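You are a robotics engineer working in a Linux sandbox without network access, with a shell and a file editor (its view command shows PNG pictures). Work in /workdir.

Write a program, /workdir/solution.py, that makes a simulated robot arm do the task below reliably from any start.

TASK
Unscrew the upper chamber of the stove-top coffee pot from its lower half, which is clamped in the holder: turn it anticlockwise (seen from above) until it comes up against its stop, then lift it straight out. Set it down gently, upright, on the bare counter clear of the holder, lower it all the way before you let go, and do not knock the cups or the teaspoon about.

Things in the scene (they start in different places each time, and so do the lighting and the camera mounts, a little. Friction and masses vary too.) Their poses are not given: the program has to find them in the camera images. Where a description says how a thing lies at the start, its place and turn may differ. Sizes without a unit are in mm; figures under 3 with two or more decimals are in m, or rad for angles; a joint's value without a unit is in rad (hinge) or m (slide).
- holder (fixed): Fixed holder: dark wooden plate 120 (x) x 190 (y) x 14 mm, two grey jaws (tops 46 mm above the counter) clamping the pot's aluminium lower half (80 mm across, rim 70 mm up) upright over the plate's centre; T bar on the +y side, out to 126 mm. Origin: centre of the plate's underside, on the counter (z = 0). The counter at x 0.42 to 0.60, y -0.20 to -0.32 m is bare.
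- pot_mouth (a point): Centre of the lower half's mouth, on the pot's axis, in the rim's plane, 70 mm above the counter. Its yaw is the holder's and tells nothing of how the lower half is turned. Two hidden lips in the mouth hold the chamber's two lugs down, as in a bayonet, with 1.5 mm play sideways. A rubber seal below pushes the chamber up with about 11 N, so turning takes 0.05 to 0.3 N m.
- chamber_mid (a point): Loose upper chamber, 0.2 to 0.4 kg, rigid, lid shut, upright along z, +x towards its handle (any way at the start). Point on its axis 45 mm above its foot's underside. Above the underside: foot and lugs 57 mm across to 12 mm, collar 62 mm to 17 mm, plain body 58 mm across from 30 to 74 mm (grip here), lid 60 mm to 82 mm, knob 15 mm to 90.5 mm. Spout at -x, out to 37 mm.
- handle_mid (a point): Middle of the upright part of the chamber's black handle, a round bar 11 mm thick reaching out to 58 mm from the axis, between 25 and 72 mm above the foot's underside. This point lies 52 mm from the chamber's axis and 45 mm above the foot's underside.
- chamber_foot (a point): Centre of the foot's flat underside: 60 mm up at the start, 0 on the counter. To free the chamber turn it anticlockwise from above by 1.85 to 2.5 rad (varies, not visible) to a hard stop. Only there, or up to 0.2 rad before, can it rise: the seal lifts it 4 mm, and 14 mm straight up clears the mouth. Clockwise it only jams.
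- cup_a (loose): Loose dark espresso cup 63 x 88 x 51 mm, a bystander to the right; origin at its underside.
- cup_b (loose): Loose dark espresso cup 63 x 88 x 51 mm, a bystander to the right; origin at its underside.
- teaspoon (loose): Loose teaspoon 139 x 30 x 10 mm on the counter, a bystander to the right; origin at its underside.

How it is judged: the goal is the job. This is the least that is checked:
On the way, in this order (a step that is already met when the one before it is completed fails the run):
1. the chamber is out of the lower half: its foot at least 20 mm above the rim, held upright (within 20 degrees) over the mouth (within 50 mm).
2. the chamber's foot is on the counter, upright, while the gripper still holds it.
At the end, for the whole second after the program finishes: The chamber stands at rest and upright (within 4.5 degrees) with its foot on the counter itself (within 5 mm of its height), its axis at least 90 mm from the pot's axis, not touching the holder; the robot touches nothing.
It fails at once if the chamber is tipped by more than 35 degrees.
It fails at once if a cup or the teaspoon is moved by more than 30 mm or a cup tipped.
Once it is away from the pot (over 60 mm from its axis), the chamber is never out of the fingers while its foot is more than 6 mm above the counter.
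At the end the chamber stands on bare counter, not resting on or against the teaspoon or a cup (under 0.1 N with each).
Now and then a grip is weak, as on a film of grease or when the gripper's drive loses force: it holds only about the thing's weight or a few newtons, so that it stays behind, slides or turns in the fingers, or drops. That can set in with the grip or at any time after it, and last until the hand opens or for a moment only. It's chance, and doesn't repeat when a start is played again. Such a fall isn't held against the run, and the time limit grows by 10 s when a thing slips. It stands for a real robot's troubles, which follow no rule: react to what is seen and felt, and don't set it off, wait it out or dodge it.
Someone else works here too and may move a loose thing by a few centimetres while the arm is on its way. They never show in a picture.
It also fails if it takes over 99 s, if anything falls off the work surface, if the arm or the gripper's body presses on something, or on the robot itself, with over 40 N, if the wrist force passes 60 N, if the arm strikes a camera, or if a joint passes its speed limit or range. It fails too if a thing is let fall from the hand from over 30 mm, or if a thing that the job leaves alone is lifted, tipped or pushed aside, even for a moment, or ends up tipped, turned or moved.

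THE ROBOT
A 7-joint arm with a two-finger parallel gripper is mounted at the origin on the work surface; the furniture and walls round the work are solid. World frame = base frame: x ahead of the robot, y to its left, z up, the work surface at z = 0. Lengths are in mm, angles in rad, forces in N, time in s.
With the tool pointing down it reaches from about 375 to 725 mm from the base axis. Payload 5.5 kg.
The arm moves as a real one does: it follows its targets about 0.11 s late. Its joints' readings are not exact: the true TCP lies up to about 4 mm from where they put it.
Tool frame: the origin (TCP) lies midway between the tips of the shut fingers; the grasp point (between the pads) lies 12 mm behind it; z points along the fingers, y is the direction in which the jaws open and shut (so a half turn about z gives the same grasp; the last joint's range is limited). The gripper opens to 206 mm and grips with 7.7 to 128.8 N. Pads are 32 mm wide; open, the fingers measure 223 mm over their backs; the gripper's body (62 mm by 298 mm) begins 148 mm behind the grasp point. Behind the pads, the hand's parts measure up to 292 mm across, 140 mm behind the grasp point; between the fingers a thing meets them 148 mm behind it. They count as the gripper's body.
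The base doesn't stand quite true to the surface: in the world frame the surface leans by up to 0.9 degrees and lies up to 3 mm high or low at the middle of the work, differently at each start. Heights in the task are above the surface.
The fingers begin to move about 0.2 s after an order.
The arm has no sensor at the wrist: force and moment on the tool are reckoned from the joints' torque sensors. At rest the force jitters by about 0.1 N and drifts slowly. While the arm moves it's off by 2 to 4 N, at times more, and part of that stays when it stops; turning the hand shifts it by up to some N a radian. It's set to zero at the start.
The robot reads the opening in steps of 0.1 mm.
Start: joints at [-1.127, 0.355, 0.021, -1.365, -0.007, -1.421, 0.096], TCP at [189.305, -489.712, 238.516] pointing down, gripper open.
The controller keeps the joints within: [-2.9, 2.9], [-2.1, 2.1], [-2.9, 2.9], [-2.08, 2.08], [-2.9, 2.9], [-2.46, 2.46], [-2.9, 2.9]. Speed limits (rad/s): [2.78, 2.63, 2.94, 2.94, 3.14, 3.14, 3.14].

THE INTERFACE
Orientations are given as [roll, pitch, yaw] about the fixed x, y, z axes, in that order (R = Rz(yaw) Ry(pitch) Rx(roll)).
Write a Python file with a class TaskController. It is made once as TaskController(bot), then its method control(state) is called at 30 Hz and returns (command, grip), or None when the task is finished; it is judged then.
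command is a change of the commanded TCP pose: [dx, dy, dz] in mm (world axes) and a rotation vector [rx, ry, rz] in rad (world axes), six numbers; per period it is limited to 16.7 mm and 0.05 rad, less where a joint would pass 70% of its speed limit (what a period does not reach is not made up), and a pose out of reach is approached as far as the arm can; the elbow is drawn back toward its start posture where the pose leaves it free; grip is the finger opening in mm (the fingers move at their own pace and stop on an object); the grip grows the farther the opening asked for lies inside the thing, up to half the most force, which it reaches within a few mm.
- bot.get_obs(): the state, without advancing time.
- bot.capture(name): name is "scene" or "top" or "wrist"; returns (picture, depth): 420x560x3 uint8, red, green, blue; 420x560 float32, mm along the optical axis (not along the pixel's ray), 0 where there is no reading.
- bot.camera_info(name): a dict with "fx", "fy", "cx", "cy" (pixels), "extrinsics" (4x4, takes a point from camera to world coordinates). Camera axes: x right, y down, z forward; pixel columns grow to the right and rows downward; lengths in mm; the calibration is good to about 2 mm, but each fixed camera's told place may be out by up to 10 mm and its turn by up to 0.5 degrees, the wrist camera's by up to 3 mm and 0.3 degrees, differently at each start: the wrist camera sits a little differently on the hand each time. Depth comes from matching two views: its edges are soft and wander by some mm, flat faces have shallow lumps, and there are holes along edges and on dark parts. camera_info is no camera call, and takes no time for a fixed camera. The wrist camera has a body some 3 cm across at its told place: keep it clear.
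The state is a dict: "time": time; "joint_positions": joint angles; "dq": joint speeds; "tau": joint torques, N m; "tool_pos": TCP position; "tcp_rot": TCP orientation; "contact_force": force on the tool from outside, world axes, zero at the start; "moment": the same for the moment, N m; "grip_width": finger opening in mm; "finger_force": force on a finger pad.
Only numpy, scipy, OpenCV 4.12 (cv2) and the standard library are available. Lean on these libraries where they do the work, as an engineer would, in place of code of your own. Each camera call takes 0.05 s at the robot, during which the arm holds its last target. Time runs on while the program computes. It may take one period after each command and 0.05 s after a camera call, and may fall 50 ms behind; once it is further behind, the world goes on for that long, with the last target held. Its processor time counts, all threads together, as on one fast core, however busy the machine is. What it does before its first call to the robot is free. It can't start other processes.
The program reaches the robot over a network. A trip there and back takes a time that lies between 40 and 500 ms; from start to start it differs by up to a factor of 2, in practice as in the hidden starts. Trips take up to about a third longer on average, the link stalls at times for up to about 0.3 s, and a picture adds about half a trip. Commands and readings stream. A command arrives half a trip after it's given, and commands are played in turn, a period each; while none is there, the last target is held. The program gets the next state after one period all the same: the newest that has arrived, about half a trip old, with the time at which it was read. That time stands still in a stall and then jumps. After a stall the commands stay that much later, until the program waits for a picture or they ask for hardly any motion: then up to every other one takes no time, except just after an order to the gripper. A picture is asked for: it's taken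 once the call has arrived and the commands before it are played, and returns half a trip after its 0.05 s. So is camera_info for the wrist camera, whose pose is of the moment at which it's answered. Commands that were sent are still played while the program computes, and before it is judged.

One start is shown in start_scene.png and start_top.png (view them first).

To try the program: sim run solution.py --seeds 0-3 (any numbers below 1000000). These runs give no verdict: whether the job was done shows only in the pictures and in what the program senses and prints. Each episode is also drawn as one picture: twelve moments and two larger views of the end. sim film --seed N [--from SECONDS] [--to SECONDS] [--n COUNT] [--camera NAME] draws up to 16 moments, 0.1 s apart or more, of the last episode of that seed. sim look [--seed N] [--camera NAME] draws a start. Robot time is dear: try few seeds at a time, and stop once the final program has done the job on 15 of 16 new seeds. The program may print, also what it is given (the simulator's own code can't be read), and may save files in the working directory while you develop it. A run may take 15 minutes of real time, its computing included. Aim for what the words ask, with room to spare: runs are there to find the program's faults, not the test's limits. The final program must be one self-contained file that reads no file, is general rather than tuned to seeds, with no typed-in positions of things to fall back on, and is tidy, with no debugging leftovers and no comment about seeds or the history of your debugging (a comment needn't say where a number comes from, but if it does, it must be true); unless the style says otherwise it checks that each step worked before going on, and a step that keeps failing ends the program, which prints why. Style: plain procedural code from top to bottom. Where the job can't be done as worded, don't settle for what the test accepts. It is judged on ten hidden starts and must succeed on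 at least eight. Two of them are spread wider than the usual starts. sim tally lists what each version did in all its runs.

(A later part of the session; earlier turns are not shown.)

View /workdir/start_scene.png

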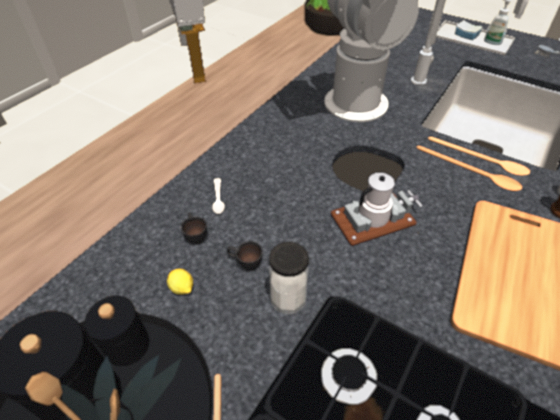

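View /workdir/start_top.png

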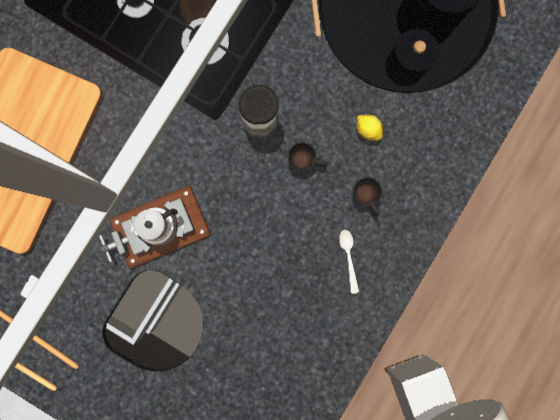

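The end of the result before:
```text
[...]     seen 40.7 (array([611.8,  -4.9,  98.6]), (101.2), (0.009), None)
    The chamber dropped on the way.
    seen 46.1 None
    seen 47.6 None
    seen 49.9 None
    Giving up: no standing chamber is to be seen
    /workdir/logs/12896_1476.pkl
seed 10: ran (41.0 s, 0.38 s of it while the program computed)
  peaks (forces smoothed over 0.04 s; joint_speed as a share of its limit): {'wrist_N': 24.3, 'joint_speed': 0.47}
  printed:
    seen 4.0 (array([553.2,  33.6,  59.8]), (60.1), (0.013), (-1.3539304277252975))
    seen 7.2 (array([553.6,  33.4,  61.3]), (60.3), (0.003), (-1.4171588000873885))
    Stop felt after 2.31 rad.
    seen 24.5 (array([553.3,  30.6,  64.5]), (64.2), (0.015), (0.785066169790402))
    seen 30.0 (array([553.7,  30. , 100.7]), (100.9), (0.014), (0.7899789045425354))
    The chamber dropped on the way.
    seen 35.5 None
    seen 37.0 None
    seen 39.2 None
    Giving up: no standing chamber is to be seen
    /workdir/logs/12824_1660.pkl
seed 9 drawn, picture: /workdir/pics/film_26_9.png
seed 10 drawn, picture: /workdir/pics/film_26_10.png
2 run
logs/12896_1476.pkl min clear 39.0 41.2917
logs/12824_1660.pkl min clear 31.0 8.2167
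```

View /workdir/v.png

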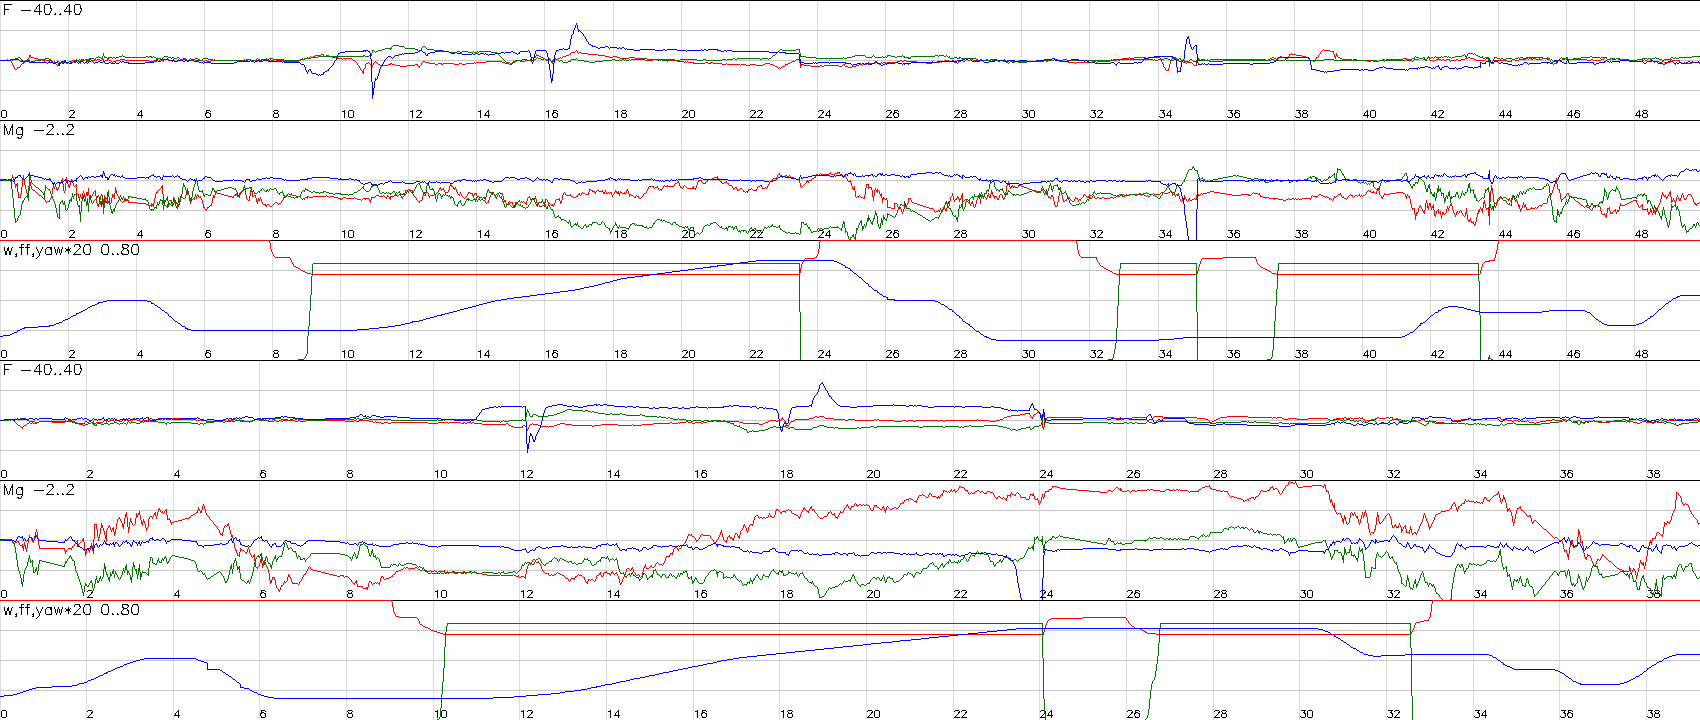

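```bash
cd /workdir; python3 - <<'E'
import cv2,numpy as np
cv2.imwrite('v.png',np.vstack([cv2.imread(f'pics/film_26_{i}.png')[675:] for i in (9,10)]))
E
```

View /workdir/v.png

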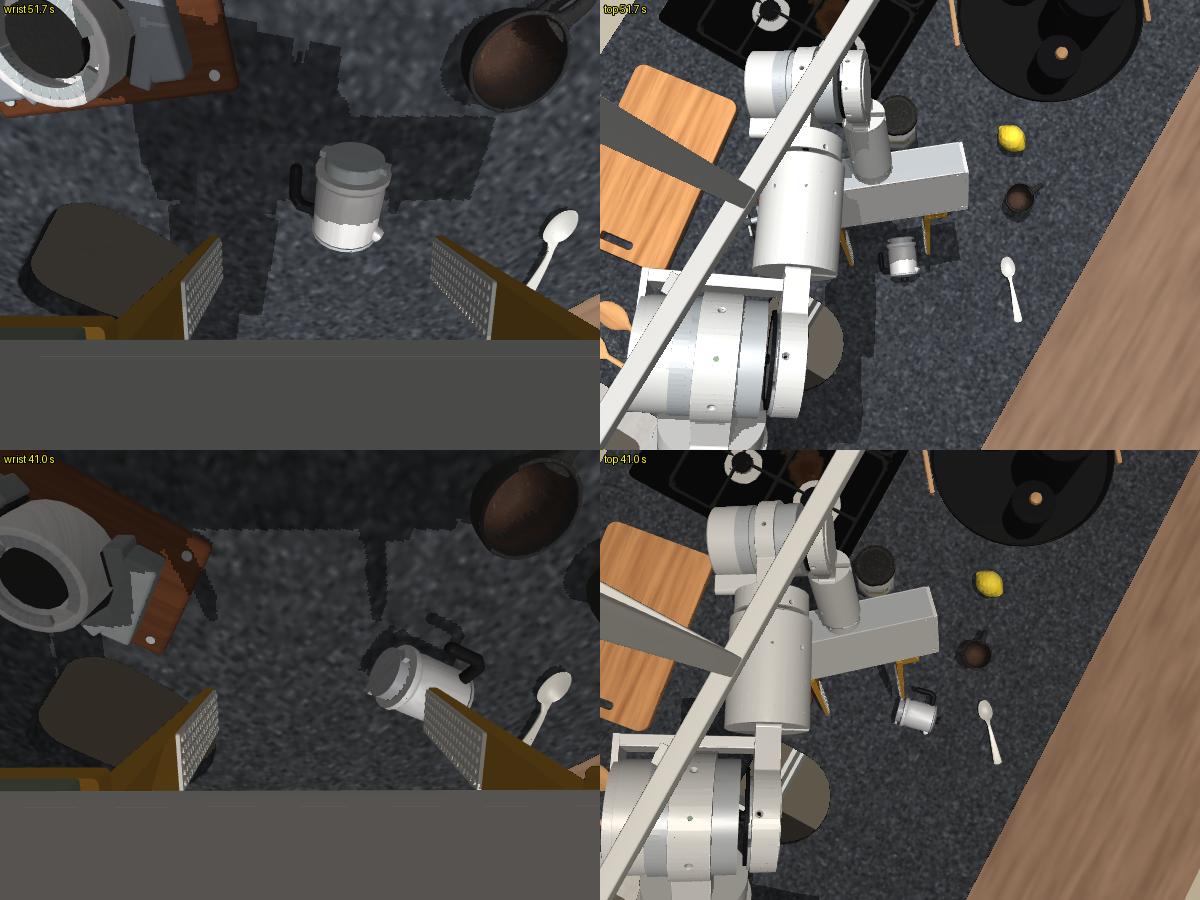

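```bash
cd /workdir; sed -i 's/d>180/d>215 and arm.pose[2]<90/' inj.py; cat solution.py tail.py inj.py > dev.py; sim run dev.py --seeds 10 | sed 's/np.float64//g'; cat solution.py
```

```text
seed 10: ran (54.11 s, 1.17 s of it while the program computed)
  peaks (forces smoothed over 0.04 s; joint_speed as a share of its limit): {'wrist_N': 24.24, 'joint_speed': 0.47}
  printed:
    seen 4.0 (array([553.2,  33.6,  59.8]), (60.1), (0.013), (-1.3539304277252975))
    seen 7.2 (array([553.8,  33.4,  61.1]), (60.1), (0.01), (-1.43114176132354))
    Stop felt after 2.32 rad.
    seen 24.6 (array([553.4,  30.6,  64.4]), (64.1), (0.013), (0.8027901072152379))
    seen 30.1 (array([553.5,  30.3, 100.9]), (101.1), (0.018), (0.7874486412941258))
    seen 33.4 (array([ 501.6, -232.1,   -1.5]), (0.2), (0.01), (0.17318547638547196))
    The chamber is out of the fingers.
    seen 36.8 (array([ 5.017e+02, -2.346e+02,  4.000e-01]), (0.3), (0.009), (0.12375684978030596))
    seen 38.7 (array([ 5.026e+02, -2.328e+02, -5.000e-01]), (0.2), (0.015), (0.12533933634149813))
    seen 43.5 (array([ 503.5, -233.2,   44.8]), (45.3), (0.014), (0.12873388207693104))
    seen 44.7 (array([ 498.2, -236.7,   46.7]), (47.1), (0.014), (0.40293295341157354))
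    seen 46.4 (array([ 496.9, -233.9,    8.8]), (9.4), (0.01), (0.41595007863569916))
    seen 50.2 (array([ 4.965e+02, -2.340e+02, -4.000e-01]), (0.4), (0.011), (0.40768950998139797))
    seen 52.1 (array([ 496.1, -234.1,    1.9]), (0.4), (0.008), (0.41905435293291454))
    The chamber stands on the counter.
    /workdir/logs/12824_1660.pkl
seed 10 drawn, picture: /workdir/pics/film_27_10.png
1 run
"""Unscrew the upper chamber of a stove-top coffee pot and stand it on the counter.

A rack hangs over the counter at the height of the elbow. With the tool pointing
straight down at the pot the elbow would strike it, so the tool leans about the jaw
axis: that keeps the wrist far out and the elbow low, while the pads stay parallel
to the chamber's axis. The lean has to point roughly away from the base, which
limits how far one grip can turn; the hand takes a fresh grip when it runs out.

A pose is [x, y, z, heading, lean]: the grasp point in the world, the direction in
which the tool leans, and how far it leans. Units are mm, rad, N and s.
"""
from types import SimpleNamespace

import numpy as np
from scipy import ndimage
from scipy.optimize import least_squares
from scipy.spatial import cKDTree
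from scipy.spatial.transform import Rotation

DT = 1 / 30

# Arm and hand.
GRASP_BEHIND_TCP = 12.0
GRASP_TO_WRIST = 457.0
GRASP_TO_SENSOR = 0.3           # m; the moment is reported about a point this far back
FINGER_FRONT = 16.0             # tool x of the fingers' faces on the camera's side
WRIST_REACH = 755.0             # farthest the wrist is put from the base axis
WRIST_NEAREST = 650.0           # nearer than this, the elbow comes close to the rack
MAX_LEAN = 0.7
SECTOR = (-1.33, 1.33)          # headings clear of the rack, from straight outward
REVERSAL = (0.12, 0.3)          # headings at which the shoulder reverses and sticks
REVERSAL_SAG = 2.0              # rise that makes up for the hand's sinking there
OPEN_WIDE, OPEN, AJAR, SHUT = 140.0, 90.0, 68.0, 48.0

# Chamber; heights are above its foot's underside.
BODY_RADIUS = 29.0
GRIP_HEIGHT = 41.0
KNOB_HEIGHT = 90.5
HANDLE_SLACK = 0.35             # how far the handle may point off the jaws' mid-plane
STOP_RANGE = (1.85, 2.5)
STOP_TORQUE = 0.9               # N m above the running torque
SEAL_LIFT = 4.0
SEAL_PRESS = 7.0

# Holder and counter.
SEAT_HEIGHT = 60.0
RIM_HEIGHT = 70.0
HOLDER_REACH = 135.0            # from the pot's axis; beyond it the chamber may go low
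BARE_X, BARE_Y = (420.0, 600.0), (-320.0, -200.0)
CLEAR_HEIGHT = 100.0            # of the foot, over the holder
CARRY_HEIGHT = 45.0             # of the foot, over the counter

MAX_TRIES = 5


class GiveUp(Exception):
    """The job cannot go on; the message says why."""


# ---------------------------------------------------------------- motion

def azimuth(point):
    return np.arctan2(point[1], point[0])


def lean_at(point):
    """The lean that puts the wrist at its full reach when the heading is outward."""
    room = (WRIST_REACH - np.hypot(point[0], point[1])) / GRASP_TO_WRIST
    return np.arcsin(np.clip(room, 0.0, np.sin(MAX_LEAN)))


def heading_at(point, lean, side):
    """The most outward heading, to the given side, that keeps the wrist within reach."""
    radius, offset = np.hypot(point[0], point[1]), max(GRASP_TO_WRIST * np.sin(lean), 1.0)
    cosine = ((WRIST_REACH - 20) ** 2 - radius ** 2 - offset ** 2) / (2 * radius * offset)
    return azimuth(point) + side * np.arccos(np.clip(cosine, np.cos(SECTOR[1]), 1.0))


def send(arm, pose):
    """Command one period's move to the pose."""
    arm.pose = np.array(pose, float)
    arm.slope += 0.1 * (np.cross([0, 0, 1], arm.up) - arm.slope)
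    turn = Rotation.from_rotvec(arm.slope) * Rotation.from_euler("xyz", [np.pi, pose[4], pose[3]])
    tcp = arm.pose[:3] + turn.apply([0, 0, GRASP_BEHIND_TCP])
    command = np.r_[tcp - arm.tcp, (turn * arm.turn.inv()).as_rotvec()]
    arm.tcp, arm.turn = tcp, turn
    yield command, arm.grip


def hold(arm, seconds):
    for _ in range(round(seconds / DT)):
        yield from send(arm, arm.pose)


def move(arm, goal, speed=250.0, abort=None):
    """Move smoothly to a pose, on an arc about the base. False if abort() cut it short."""
    def polar(pose):
        return np.r_[np.hypot(pose[0], pose[1]), azimuth(pose), pose[2:]]

    start, end = polar(arm.pose), polar(goal)
    seconds = max(0.5, np.linalg.norm(goal[:3] - arm.pose[:3]) / speed,
                  abs(goal[3] - arm.pose[3]) / 0.65, abs(goal[4] - arm.pose[4]) / 0.45)
    for s in np.linspace(0, 1, round(seconds / DT) + 1)[1:]:
        if abort and abort():
            return False
        radius, angle, *rest = start + (end - start) * s * s * (3 - 2 * s)
        yield from send(arm, [radius * np.cos(angle), radius * np.sin(angle), *rest])
    return True


def grasp_point(arm):
    """Where the joint readings put the grasp point."""
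    turn = Rotation.from_euler("xyz", arm.state["tcp_rot"])
    return arm.state["tool_pos"] - turn.apply([0, 0, GRASP_BEHIND_TCP])


def raised(arm, height):
    return arm.pose + np.r_[height * arm.up, 0, 0]


def set_opening(arm, width):
    arm.grip = width
    for _ in range(round(3.0 / DT)):
        if abs(arm.state["grip_width"] - width) < 3:
            return
        yield from send(arm, arm.pose)
    raise GiveUp("the fingers do not reach their opening")


def wrench(arm):
    """Force on the tool and moment about the grasp point, over the last few readings."""
    force, moment = np.split(np.mean(arm.wrenches[-3:], axis=0), 2)
    return np.r_[force, moment - np.cross(arm.turn.apply([0, 0, GRASP_TO_SENSOR]), force)]


def load(arm):
    """The wrench since it was last zeroed."""
    return wrench(arm) - arm.zero


def pressed(arm, force):
    return load(arm)[:3] @ arm.up > force


def give_way(arm, vertical=True):
    """One period's change of pose that eases the force on the tool."""
    force = load(arm)[:3] * [1, 1, vertical]
    excess = force * max(0.0, 1 - 3.0 / max(np.linalg.norm(force), 1e-6))
    return np.r_[0.2 * DT * excess, 0, 0]


# ---------------------------------------------------------------- vision

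def take_points(arm, camera):
    """World points and their colours, without holes and soft depth edges."""
    picture, depth = arm.bot.capture(camera)
    info = arm.bot.camera_info(camera)
    jump = ndimage.maximum_filter(depth, 3) - ndimage.minimum_filter(depth, 3)
    rows, cols = np.nonzero((depth > 0) & (jump < (14 if camera == "wrist" else 30)))
    z = depth[rows, cols]
    local = np.c_[(cols - info["cx"]) / info["fx"] * z, (rows - info["cy"]) / info["fy"] * z, z]
    extrinsics = np.asarray(info["extrinsics"])
    return local @ extrinsics[:3, :3].T + extrinsics[:3, 3], picture[rows, cols].astype(float)


def distance_xy(points, centre):
    return np.hypot(points[..., 0] - centre[0], points[..., 1] - centre[1])


def fit_counter(points, centre, radius):
    """The counter's plane near a place, as (unit normal, offset along it)."""
    near = points[(distance_xy(points, centre) < radius) & (abs(points[:, 2]) < 35)]
    if len(near) < 300:
        raise GiveUp("the counter is not in view")
    near = near[::max(1, len(near) // 1500)]
    design = np.c_[near[:, :2] - centre[:2], np.ones(len(near))]
    a, b, c = least_squares(lambda k: design @ k - near[:, 2], [0, 0, np.percentile(near[:, 2], 35)],
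                            loss="cauchy", f_scale=1.5).x
    normal = np.array([-a, -b, 1.0]) / np.sqrt(1 + a * a + b * b)
    return normal, normal @ [centre[0], centre[1], c]


def find_pot(arm):
    """Rough place of the pot: the grey, pot-high thing with the most dark red wood round it."""
    points, colours = take_points(arm, "scene")
    radius = distance_xy(points, [0, 0])
    in_reach = (radius > 300) & (radius < 820) & (points[:, 0] > 250)
    points, colours = points[in_reach], colours[in_reach]
    normal, offset = fit_counter(points, np.median(points, axis=0), 400)
    height = points @ normal - offset
    red, green, blue = colours.T
    wood = points[(abs(height - 14) < 12) & (red > 1.35 * green) & (red > 1.6 * blue)]
    tall = points[(height > 115) & (height < 160) & (red < 1.2 * green), :2]
    if not len(tall) or not len(wood):
        return None
    size = cKDTree(tall).query_ball_point(tall, 25, return_length=True)
    wood_round = cKDTree(wood[:, :2]).query_ball_point(tall, 100, return_length=True)
    best = np.argmax(wood_round * (size > 30))
    if size[best] <= 30 or wood_round[best] < 60:
        return None
    return np.median(tall[distance_xy(tall, tall[best]) < 60], axis=0)


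def wrist_points(arm):
    """The wrist camera's points in the world and in the tool frame."""
    points, _ = take_points(arm, "wrist")
    state = arm.bot.get_obs()
    tool = Rotation.from_euler("xyz", state["tcp_rot"]).as_matrix()
    points = points - tool @ arm.camera_error
    return points, (points - state["tool_pos"]) @ tool


def calibrate_wrist_camera(arm):
    """Find the camera's mounting error from where it sees the open fingers."""
    x, y, z = wrist_points(arm)[1].T
    half = arm.state["grip_width"] / 2
    finger = (z > -78) & (z < -35) & (abs(x) < 25) & (abs(abs(y) - half) < 15)
    pads = [y[finger & (abs(x) < 6) & (y * side > 0)] for side in (-1, 1)]
    if min(map(len, pads)) < 30:
        raise GiveUp("the wrist camera does not see the fingers")
    middle = np.mean([np.median(pad) for pad in pads])
    front = np.percentile(x[finger & (x > 0)], 85)
    arm.camera_error = np.array([front - FINGER_FRONT, middle, 0.0])


def chamber_coordinates(points, fit):
    """Height along the chamber's axis and offset from it; fit is [foot, axis slopes]."""
    axis = np.r_[fit[3:], 1.0] / np.linalg.norm(np.r_[fit[3:], 1.0])
    height = (points - fit[:3]) @ axis
    return height, points - fit[:3] - np.outer(height, axis)


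def surface_distance(points, fit):
    """Distance of the points outside the chamber's body and its conical lid."""
    height, radial = chamber_coordinates(points, fit)
    radius = np.linalg.norm(radial, axis=1)
    return np.maximum(radius - BODY_RADIUS, height - (85.5 - 0.3 * radius))


def see_chamber(arm, near, search=60.0):
    """Fit the chamber to a wrist picture. None if no standing chamber is near that place."""
    points, in_tool = wrist_points(arm)
    up, offset = fit_counter(points, near, 260)
    hand = (in_tool[:, 2] < -110) | ((in_tool[:, 2] < 8) & (abs(in_tool[:, 0]) < 22)
                                     & (abs(in_tool[:, 1]) > arm.state["grip_width"] / 2 - 4))
    points = points[~hand & (distance_xy(points, near) < search + 60)]
    above_counter = points @ up - offset
    candidates = (distance_xy(points, near) < search) & (above_counter > RIM_HEIGHT + 4)
    if candidates.sum() < 150:
        return None
    top = np.percentile(above_counter[candidates], 90)
    lid = np.median(points[candidates & (above_counter > top - 7)], axis=0)
    fit = np.r_[lid - 80 * up, up[:2]]

    for margin, stiffness in ((20.0, 1000.0), (8.0, 10.0), (4.0, 10.0)):
        height, radial = chamber_coordinates(points, fit)
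        shell = points[(height > 28) & (np.linalg.norm(radial, axis=1) > 11)
                       & (abs(surface_distance(points, fit)) < margin)]
        if len(shell) < 150:
            return None
        shell = shell[::max(1, len(shell) // 800)]
        result = least_squares(
            lambda k: np.r_[surface_distance(shell, k), stiffness * (k[3:] - up[:2])], fit,
            x_scale=[1, 1, 1, 0.02, 0.02], loss="soft_l1", f_scale=0.7, max_nfev=20)
        fit = result.x
    if np.median(abs(result.fun)) > 1.2:
        return None

    height, radial = chamber_coordinates(points, fit)
    radius = np.linalg.norm(radial, axis=1)
    handle = radial[(radius > 39) & (radius < 62) & (height > 55) & (height < 78)]
    axis = np.r_[fit[3:], 1.0] / np.linalg.norm(np.r_[fit[3:], 1.0])
    middle = fit[:3] + 65 * axis
    return SimpleNamespace(
        foot=middle - 65 * up, axis=axis, up=up, height=fit[:3] @ up - offset,
        tilt=np.arccos(min(1.0, axis @ up)),
        handle=azimuth(np.median(handle, axis=0)) if len(handle) >= 8 else None)


def handle_offset(chamber, heading):
    """Angle of the handle off the jaws' mid-plane, were the hand at that heading."""
    return (chamber.handle - heading + np.pi / 2) % np.pi - np.pi / 2


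def choose_spot(arm, chamber):
    """A place on the bare counter with room round it, where the elbow clears the rack."""
    centre = np.array([np.mean(BARE_X), np.mean(BARE_Y)])
    things = []
    for camera in ("scene", "top"):
        points, colours = take_points(arm, camera)
        normal, offset = fit_counter(points, centre, 400)
        near = (distance_xy(points, centre) < 260) & (distance_xy(points, chamber.foot) > 75)
        points, brightness = points[near], colours[near].mean(axis=1)
        height = points @ normal - offset
        flat = abs(height) < 14
        shiny = flat & (brightness > 2.0 * np.percentile(brightness[flat], 70))
        found = points[shiny | ((height > 14) & (height < 60)), :2]
        if len(found):
            things.append(found[cKDTree(found).query_ball_point(found, 8, return_length=True) >= 6])
    inset = BODY_RADIUS + 2
    spots = np.mgrid[BARE_X[0] + inset:BARE_X[1] - inset:6,
                     BARE_Y[0] + inset:BARE_Y[1] - inset:6].reshape(2, -1).T
    room = cKDTree(np.vstack([arm.seated.foot[None, :2], *things])).query(spots)[0]
    wrist_radius = distance_xy(spots, [0, 0]) + GRASP_TO_WRIST * np.sin(lean_at(chamber.foot))
    cost = (2 * np.maximum(0, 115 - room) + np.maximum(0, WRIST_NEAREST - wrist_radius)
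            + 0.05 * distance_xy(spots, chamber.foot))
    best = np.argmin(cost)
    if room[best] < 65:
        raise GiveUp("there is no free place on the bare counter")
    return spots[best]


# ---------------------------------------------------------------- steps of the job

def survey(arm, place, foot_height):
    """Look at the chamber from above, with the hand open, until its handle is seen too."""
    yield from set_opening(arm, OPEN_WIDE)
    for swing in (0.0, -0.5, 0.5):
        yield from move(arm, np.r_[place[:2], foot_height + KNOB_HEIGHT + 35,
                                   azimuth(place) + swing, lean_at(place)])
        yield from hold(arm, 0.4)
        chamber = see_chamber(arm, place, search=90.0)
        if chamber and chamber.handle is not None:
            return chamber
    raise GiveUp("no standing chamber is to be seen")


def in_pot(arm, chamber):
    return distance_xy(chamber.foot, arm.seated.foot) < 15


def unlocked(arm, chamber):
    """The seal lifts the chamber once its lugs are out from under the lips."""
    return chamber.height > arm.seated.height + SEAL_LIFT / 2


def holding(arm):
    return abs(arm.state["grip_width"] - 2 * BODY_RADIUS) < 4


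def holding_firmly(arm):
    return holding(arm) and arm.state["finger_force"] > 20


def close_fingers(arm):
    """Close gently, letting the hand centre itself on the body. True if it is held firmly."""
    yield from set_opening(arm, AJAR)
    yield from hold(arm, 0.2)
    arm.zero = wrench(arm)
    for width in np.r_[np.linspace(2 * BODY_RADIUS + 5, 2 * BODY_RADIUS - 4, 24), [SHUT] * 18]:
        arm.grip = width
        yield from send(arm, arm.pose + give_way(arm))
    if not holding_firmly(arm):
        print("The grip is not firm.")
    return holding_firmly(arm)


def take_hold(arm, chamber, heading):
    """Come down round the chamber, after a second look, and grip it. True if it is held."""
    def grasp_pose(foot, clearance):
        return np.r_[foot + (GRIP_HEIGHT + clearance) * arm.up, heading, lean_at(chamber.foot)]

    yield from move(arm, grasp_pose(chamber.foot, 40))
    yield from set_opening(arm, OPEN)
    closer = see_chamber(arm, chamber.foot)
    if closer is None or distance_xy(closer.foot, chamber.foot) > 10:
        return False
    if closer.handle is not None and abs(handle_offset(closer, heading)) > HANDLE_SLACK + 0.2:
        return False
    arm.zero = wrench(arm)
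    if not (yield from move(arm, grasp_pose(closer.foot, 0), 45.0,
                            abort=lambda: np.linalg.norm(load(arm)[:3]) > 15)):
        return False
    return (yield from close_fingers(arm))


def turn_to_stop(arm, turned):
    """Turn anticlockwise. True once the stop is felt, False if this grip gets no farther."""
    # Riding on the seal, off the lips, leaves some play for the arm's tracking errors.
    yield from move(arm, raised(arm, -1.0))
    arm.zero[:3] += SEAL_PRESS * arm.up
    start, outward = arm.pose[3], azimuth(arm.pose)
    last = min(outward + SECTOR[1], start + max(STOP_RANGE[1] - turned, 0.0) + 0.3)
    rate, waited, torques = 0.0, 0.0, [-load(arm)[3:] @ arm.up] * 30
    level = grasp_point(arm) @ arm.up
    while holding(arm) and waited < 0.5:
        torques.append(-load(arm)[3:] @ arm.up)
        so_far = turned + arm.pose[3] - start
        if torques[-1] - np.median(torques[-90:]) > STOP_TORQUE:
            print("Stop felt after %.2f rad." % so_far)
            return True
        wanted = 0.3 if so_far < STOP_RANGE[0] - 0.2 else 0.15
        if REVERSAL[0] - 0.2 < arm.pose[3] - outward < REVERSAL[1]:
            wanted = 0.15
        if np.linalg.norm(load(arm)[:3]) > 20:
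            wanted = 0.08
        rate += np.clip(wanted - rate, -0.3 * DT, 0.15 * DT)
        rate = min(rate, np.sqrt(0.6 * max(0.0, last - arm.pose[3])))
        waited += DT * (arm.pose[3] >= last)

        # A sticking joint makes the hand sink or rise: counter that before it is felt.
        before, level = level, grasp_point(arm) @ arm.up
        rise = 0.6 * (before - level)
        if REVERSAL[0] < arm.pose[3] - outward < REVERSAL[1]:
            rise += REVERSAL_SAG * rate * DT / (REVERSAL[1] - REVERSAL[0])
        yield from send(arm, raised(arm, rise) + give_way(arm) + [0, 0, 0, rate * DT, 0])
    return False


def unscrew(arm, chamber):
    """Turn the chamber to its stop, in as many grips as it takes. Returns it as last seen.

    The fingers end ajar round it, which takes the strain off the stop and lets the seal
    show that the chamber is free.
    """
    for _ in range(MAX_TRIES):
        first = azimuth(chamber.foot) + SECTOR[0]
        ahead = (chamber.handle - first + HANDLE_SLACK) % np.pi - 2 * HANDLE_SLACK
        turned = (chamber.handle - arm.seated.handle + 1) % (2 * np.pi) - 1
        at_stop = ((yield from take_hold(arm, chamber, first + max(0.0, ahead)))
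                   and (yield from turn_to_stop(arm, turned)))
        yield from set_opening(arm, AJAR)
        if at_stop:
            yield from hold(arm, 0.3)
            seen = see_chamber(arm, chamber.foot)
            if seen and unlocked(arm, seen):
                return seen
        chamber = yield from survey(arm, chamber.foot, chamber.foot[2])
    raise GiveUp("the chamber is not free after %d grips" % MAX_TRIES)


def lift_out(arm):
    """Draw the chamber up through the mouth, giving way sideways. False if it is stuck."""
    risen = 0.0
    while risen < 13:
        if -load(arm)[:3] @ arm.up > 18:
            return False
        rise = min(3.0 + risen, 8.0) * DT
        risen += rise
        yield from send(arm, raised(arm, rise) + give_way(arm, vertical=False))
    return True


def lower_to_touch(arm, gap, extra=6.0):
    """Lower the foot, gap to gap + extra above its support, until it is felt to rest."""
    arm.zero = wrench(arm)
    if gap > 3:
        yield from move(arm, raised(arm, 3 - gap), 12.0, abort=lambda: pressed(arm, 8))
    if not pressed(arm, 8):
        yield from hold(arm, 0.3)
        for _ in range(round((min(gap, 3) + extra) / (2.0 * DT))):
            if pressed(arm, 6):
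                break
            yield from send(arm, raised(arm, -2.0 * DT))
    for _ in range(round(0.4 / DT)):
        yield from send(arm, arm.pose + 0.5 * give_way(arm))


def look_in_hand(arm, most_gap):
    """The chamber as seen between the fingers, or None once it is safe to open them."""
    for _ in range(3):
        yield from hold(arm, 0.3)
        chamber = see_chamber(arm, arm.pose[:3])
        if not holding(arm):
            print("The chamber is out of the fingers.")
            return None
        if chamber:
            return chamber
    print("The chamber is held but not seen: lowering it by feel.")
    yield from lower_to_touch(arm, 0.0, most_gap + 6)
    return None


def carry(arm, spot, foot_height):
    """Carry the chamber to just over the spot, low once past the holder. False if it drops."""
    pot, lean = arm.seated.foot[:2], arm.pose[4]
    side = 1.0 if arm.pose[3] > azimuth(arm.pose) else -1.0
    stages = [(spot, arm.pose[2] - foot_height + CARRY_HEIGHT)]
    if distance_xy(arm.pose, pot) < HOLDER_REACH:
        stages.insert(0, (pot + HOLDER_REACH * (spot - pot) / np.linalg.norm(spot - pot), arm.pose[2]))
    for place, z in stages:
        goal = np.r_[place, z, heading_at(place, lean, side), lean]
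        if not (yield from move(arm, goal, 120.0, abort=lambda: not holding(arm))):
            print("The chamber dropped on the way.")
            return False
    return True


def pick_up(arm, chamber):
    """Lift the gripped chamber to carrying height. Returns it as seen there, or None."""
    grip_height = (arm.pose[:3] - chamber.foot) @ arm.up
    by_holder = distance_xy(chamber.foot, arm.seated.foot) < HOLDER_REACH
    rise = max(5.0, (CLEAR_HEIGHT if by_holder else CARRY_HEIGHT) - chamber.height)
    top = raised(arm, rise)
    if in_pot(arm, chamber) and not (yield from lift_out(arm)):
        print("The chamber is stuck in the mouth.")
        return None
    yield from move(arm, raised(arm, top[2] - arm.pose[2]), 40.0)

    held = yield from look_in_hand(arm, rise)
    if held is None:
        return None
    if holding_firmly(arm) and (arm.pose[:3] - held.foot) @ arm.up - grip_height < 5:
        return held
    print("The grip is failing: putting the chamber back for a fresh one.")
    support = max(chamber.height, RIM_HEIGHT) if in_pot(arm, chamber) else chamber.height
    if held.height > chamber.height + 2:
        yield from lower_to_touch(arm, held.height - support, support - chamber.height + 3)
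    return None


def standing(chamber):
    return abs(chamber.height) < 3.5 and chamber.tilt < 0.06


def set_down(arm):
    """Lower the chamber onto the counter. True if it stands there, still in the fingers."""
    gap, touched = CARRY_HEIGHT, False
    for _ in range(5):
        held = yield from look_in_hand(arm, gap)
        if held is None:
            return False
        gap = held.height - BODY_RADIUS * np.sin(held.tilt)
        if touched and gap < 2.5:
            return standing(held)
        if gap > 16:
            goal = raised(arm, 11 - gap)
            tipped = (held.axis - held.up) @ [np.cos(goal[3]), np.sin(goal[3]), 0]
            if abs(tipped) > 0.05:
                goal[4] -= np.clip(tipped, -0.15, 0.15)
            arm.zero = wrench(arm)
            yield from move(arm, goal, 35.0, abort=lambda: pressed(arm, 10))
        else:
            yield from lower_to_touch(arm, gap)
            touched = True
    raise GiveUp("the chamber does not reach the counter")


def job(arm):
    place = find_pot(arm)
    if place is None:
        place = find_pot(arm)
    if place is None:
        raise GiveUp("the pot is not to be seen")

    # Stretch out first, then swing round under the rack.
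    arm.grip = OPEN_WIDE
    bearing = azimuth(arm.pose) + 0.3
    outward = np.array([np.cos(bearing), np.sin(bearing)])
    yield from move(arm, np.r_[np.linalg.norm(place) * outward, 200.0, bearing, lean_at(place)])
    calibrate_wrist_camera(arm)
    chamber = arm.seated = yield from survey(arm, place, SEAT_HEIGHT)
    arm.up = chamber.up

    for attempt in range(MAX_TRIES):
        fingers_round = False
        if attempt == 0 or (in_pot(arm, chamber) and not unlocked(arm, chamber)):
            chamber = yield from unscrew(arm, chamber)
            fingers_round = (chamber.handle is None
                             or abs(handle_offset(chamber, arm.pose[3])) < HANDLE_SLACK + 0.12)
            if not fingers_round:
                chamber = yield from survey(arm, chamber.foot, chamber.foot[2])

        spot = choose_spot(arm, chamber)
        if fingers_round:
            gripped = yield from close_fingers(arm)
        else:
            offset = handle_offset(chamber, azimuth(chamber.foot))
            swing = offset - np.clip(offset, -HANDLE_SLACK, HANDLE_SLACK)
            gripped = yield from take_hold(arm, chamber, azimuth(chamber.foot) + swing)
        held = gripped and (yield from pick_up(arm, chamber))
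        placed = held and (yield from carry(arm, spot, held.height)) and (yield from set_down(arm))

        place = grasp_point(arm)
        over_holder = distance_xy(place, arm.seated.foot) < HOLDER_REACH
        floor = arm.seated.foot[2] - (0.0 if over_holder else SEAT_HEIGHT)
        yield from set_opening(arm, OPEN)
        yield from move(arm, raised(arm, max(0.0, floor + (85 if over_holder else 120) - arm.pose[2])), 80.0)
        if placed:
            chamber = see_chamber(arm, spot)
            if chamber and standing(chamber):
                print("The chamber stands on the counter.")
                return
        chamber = yield from survey(arm, place, floor)
    raise GiveUp("the chamber is not on the counter after %d tries" % MAX_TRIES)


class TaskController:
    def __init__(self, bot):
        state = bot.get_obs()
        tcp = np.array(state["tool_pos"], float)
        self.arm = SimpleNamespace(
            bot=bot, state=state, wrenches=[], zero=np.zeros(6), grip=state["grip_width"],
            tcp=tcp, turn=Rotation.from_euler("xyz", state["tcp_rot"]),
            pose=np.r_[tcp + [0, 0, GRASP_BEHIND_TCP], state["tcp_rot"][2], 0.0],
            up=np.array([0.0, 0.0, 1.0]), slope=np.zeros(3), camera_error=np.zeros(3), seated=None)
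        self.steps = job(self.arm)

    def control(self, state):
        self.arm.state = state
        self.arm.wrenches.append(np.r_[state["contact_force"], state["moment"]])
        try:
            return next(self.steps, None)
        except GiveUp as reason:
            print("Giving up:", reason)
            return None
```

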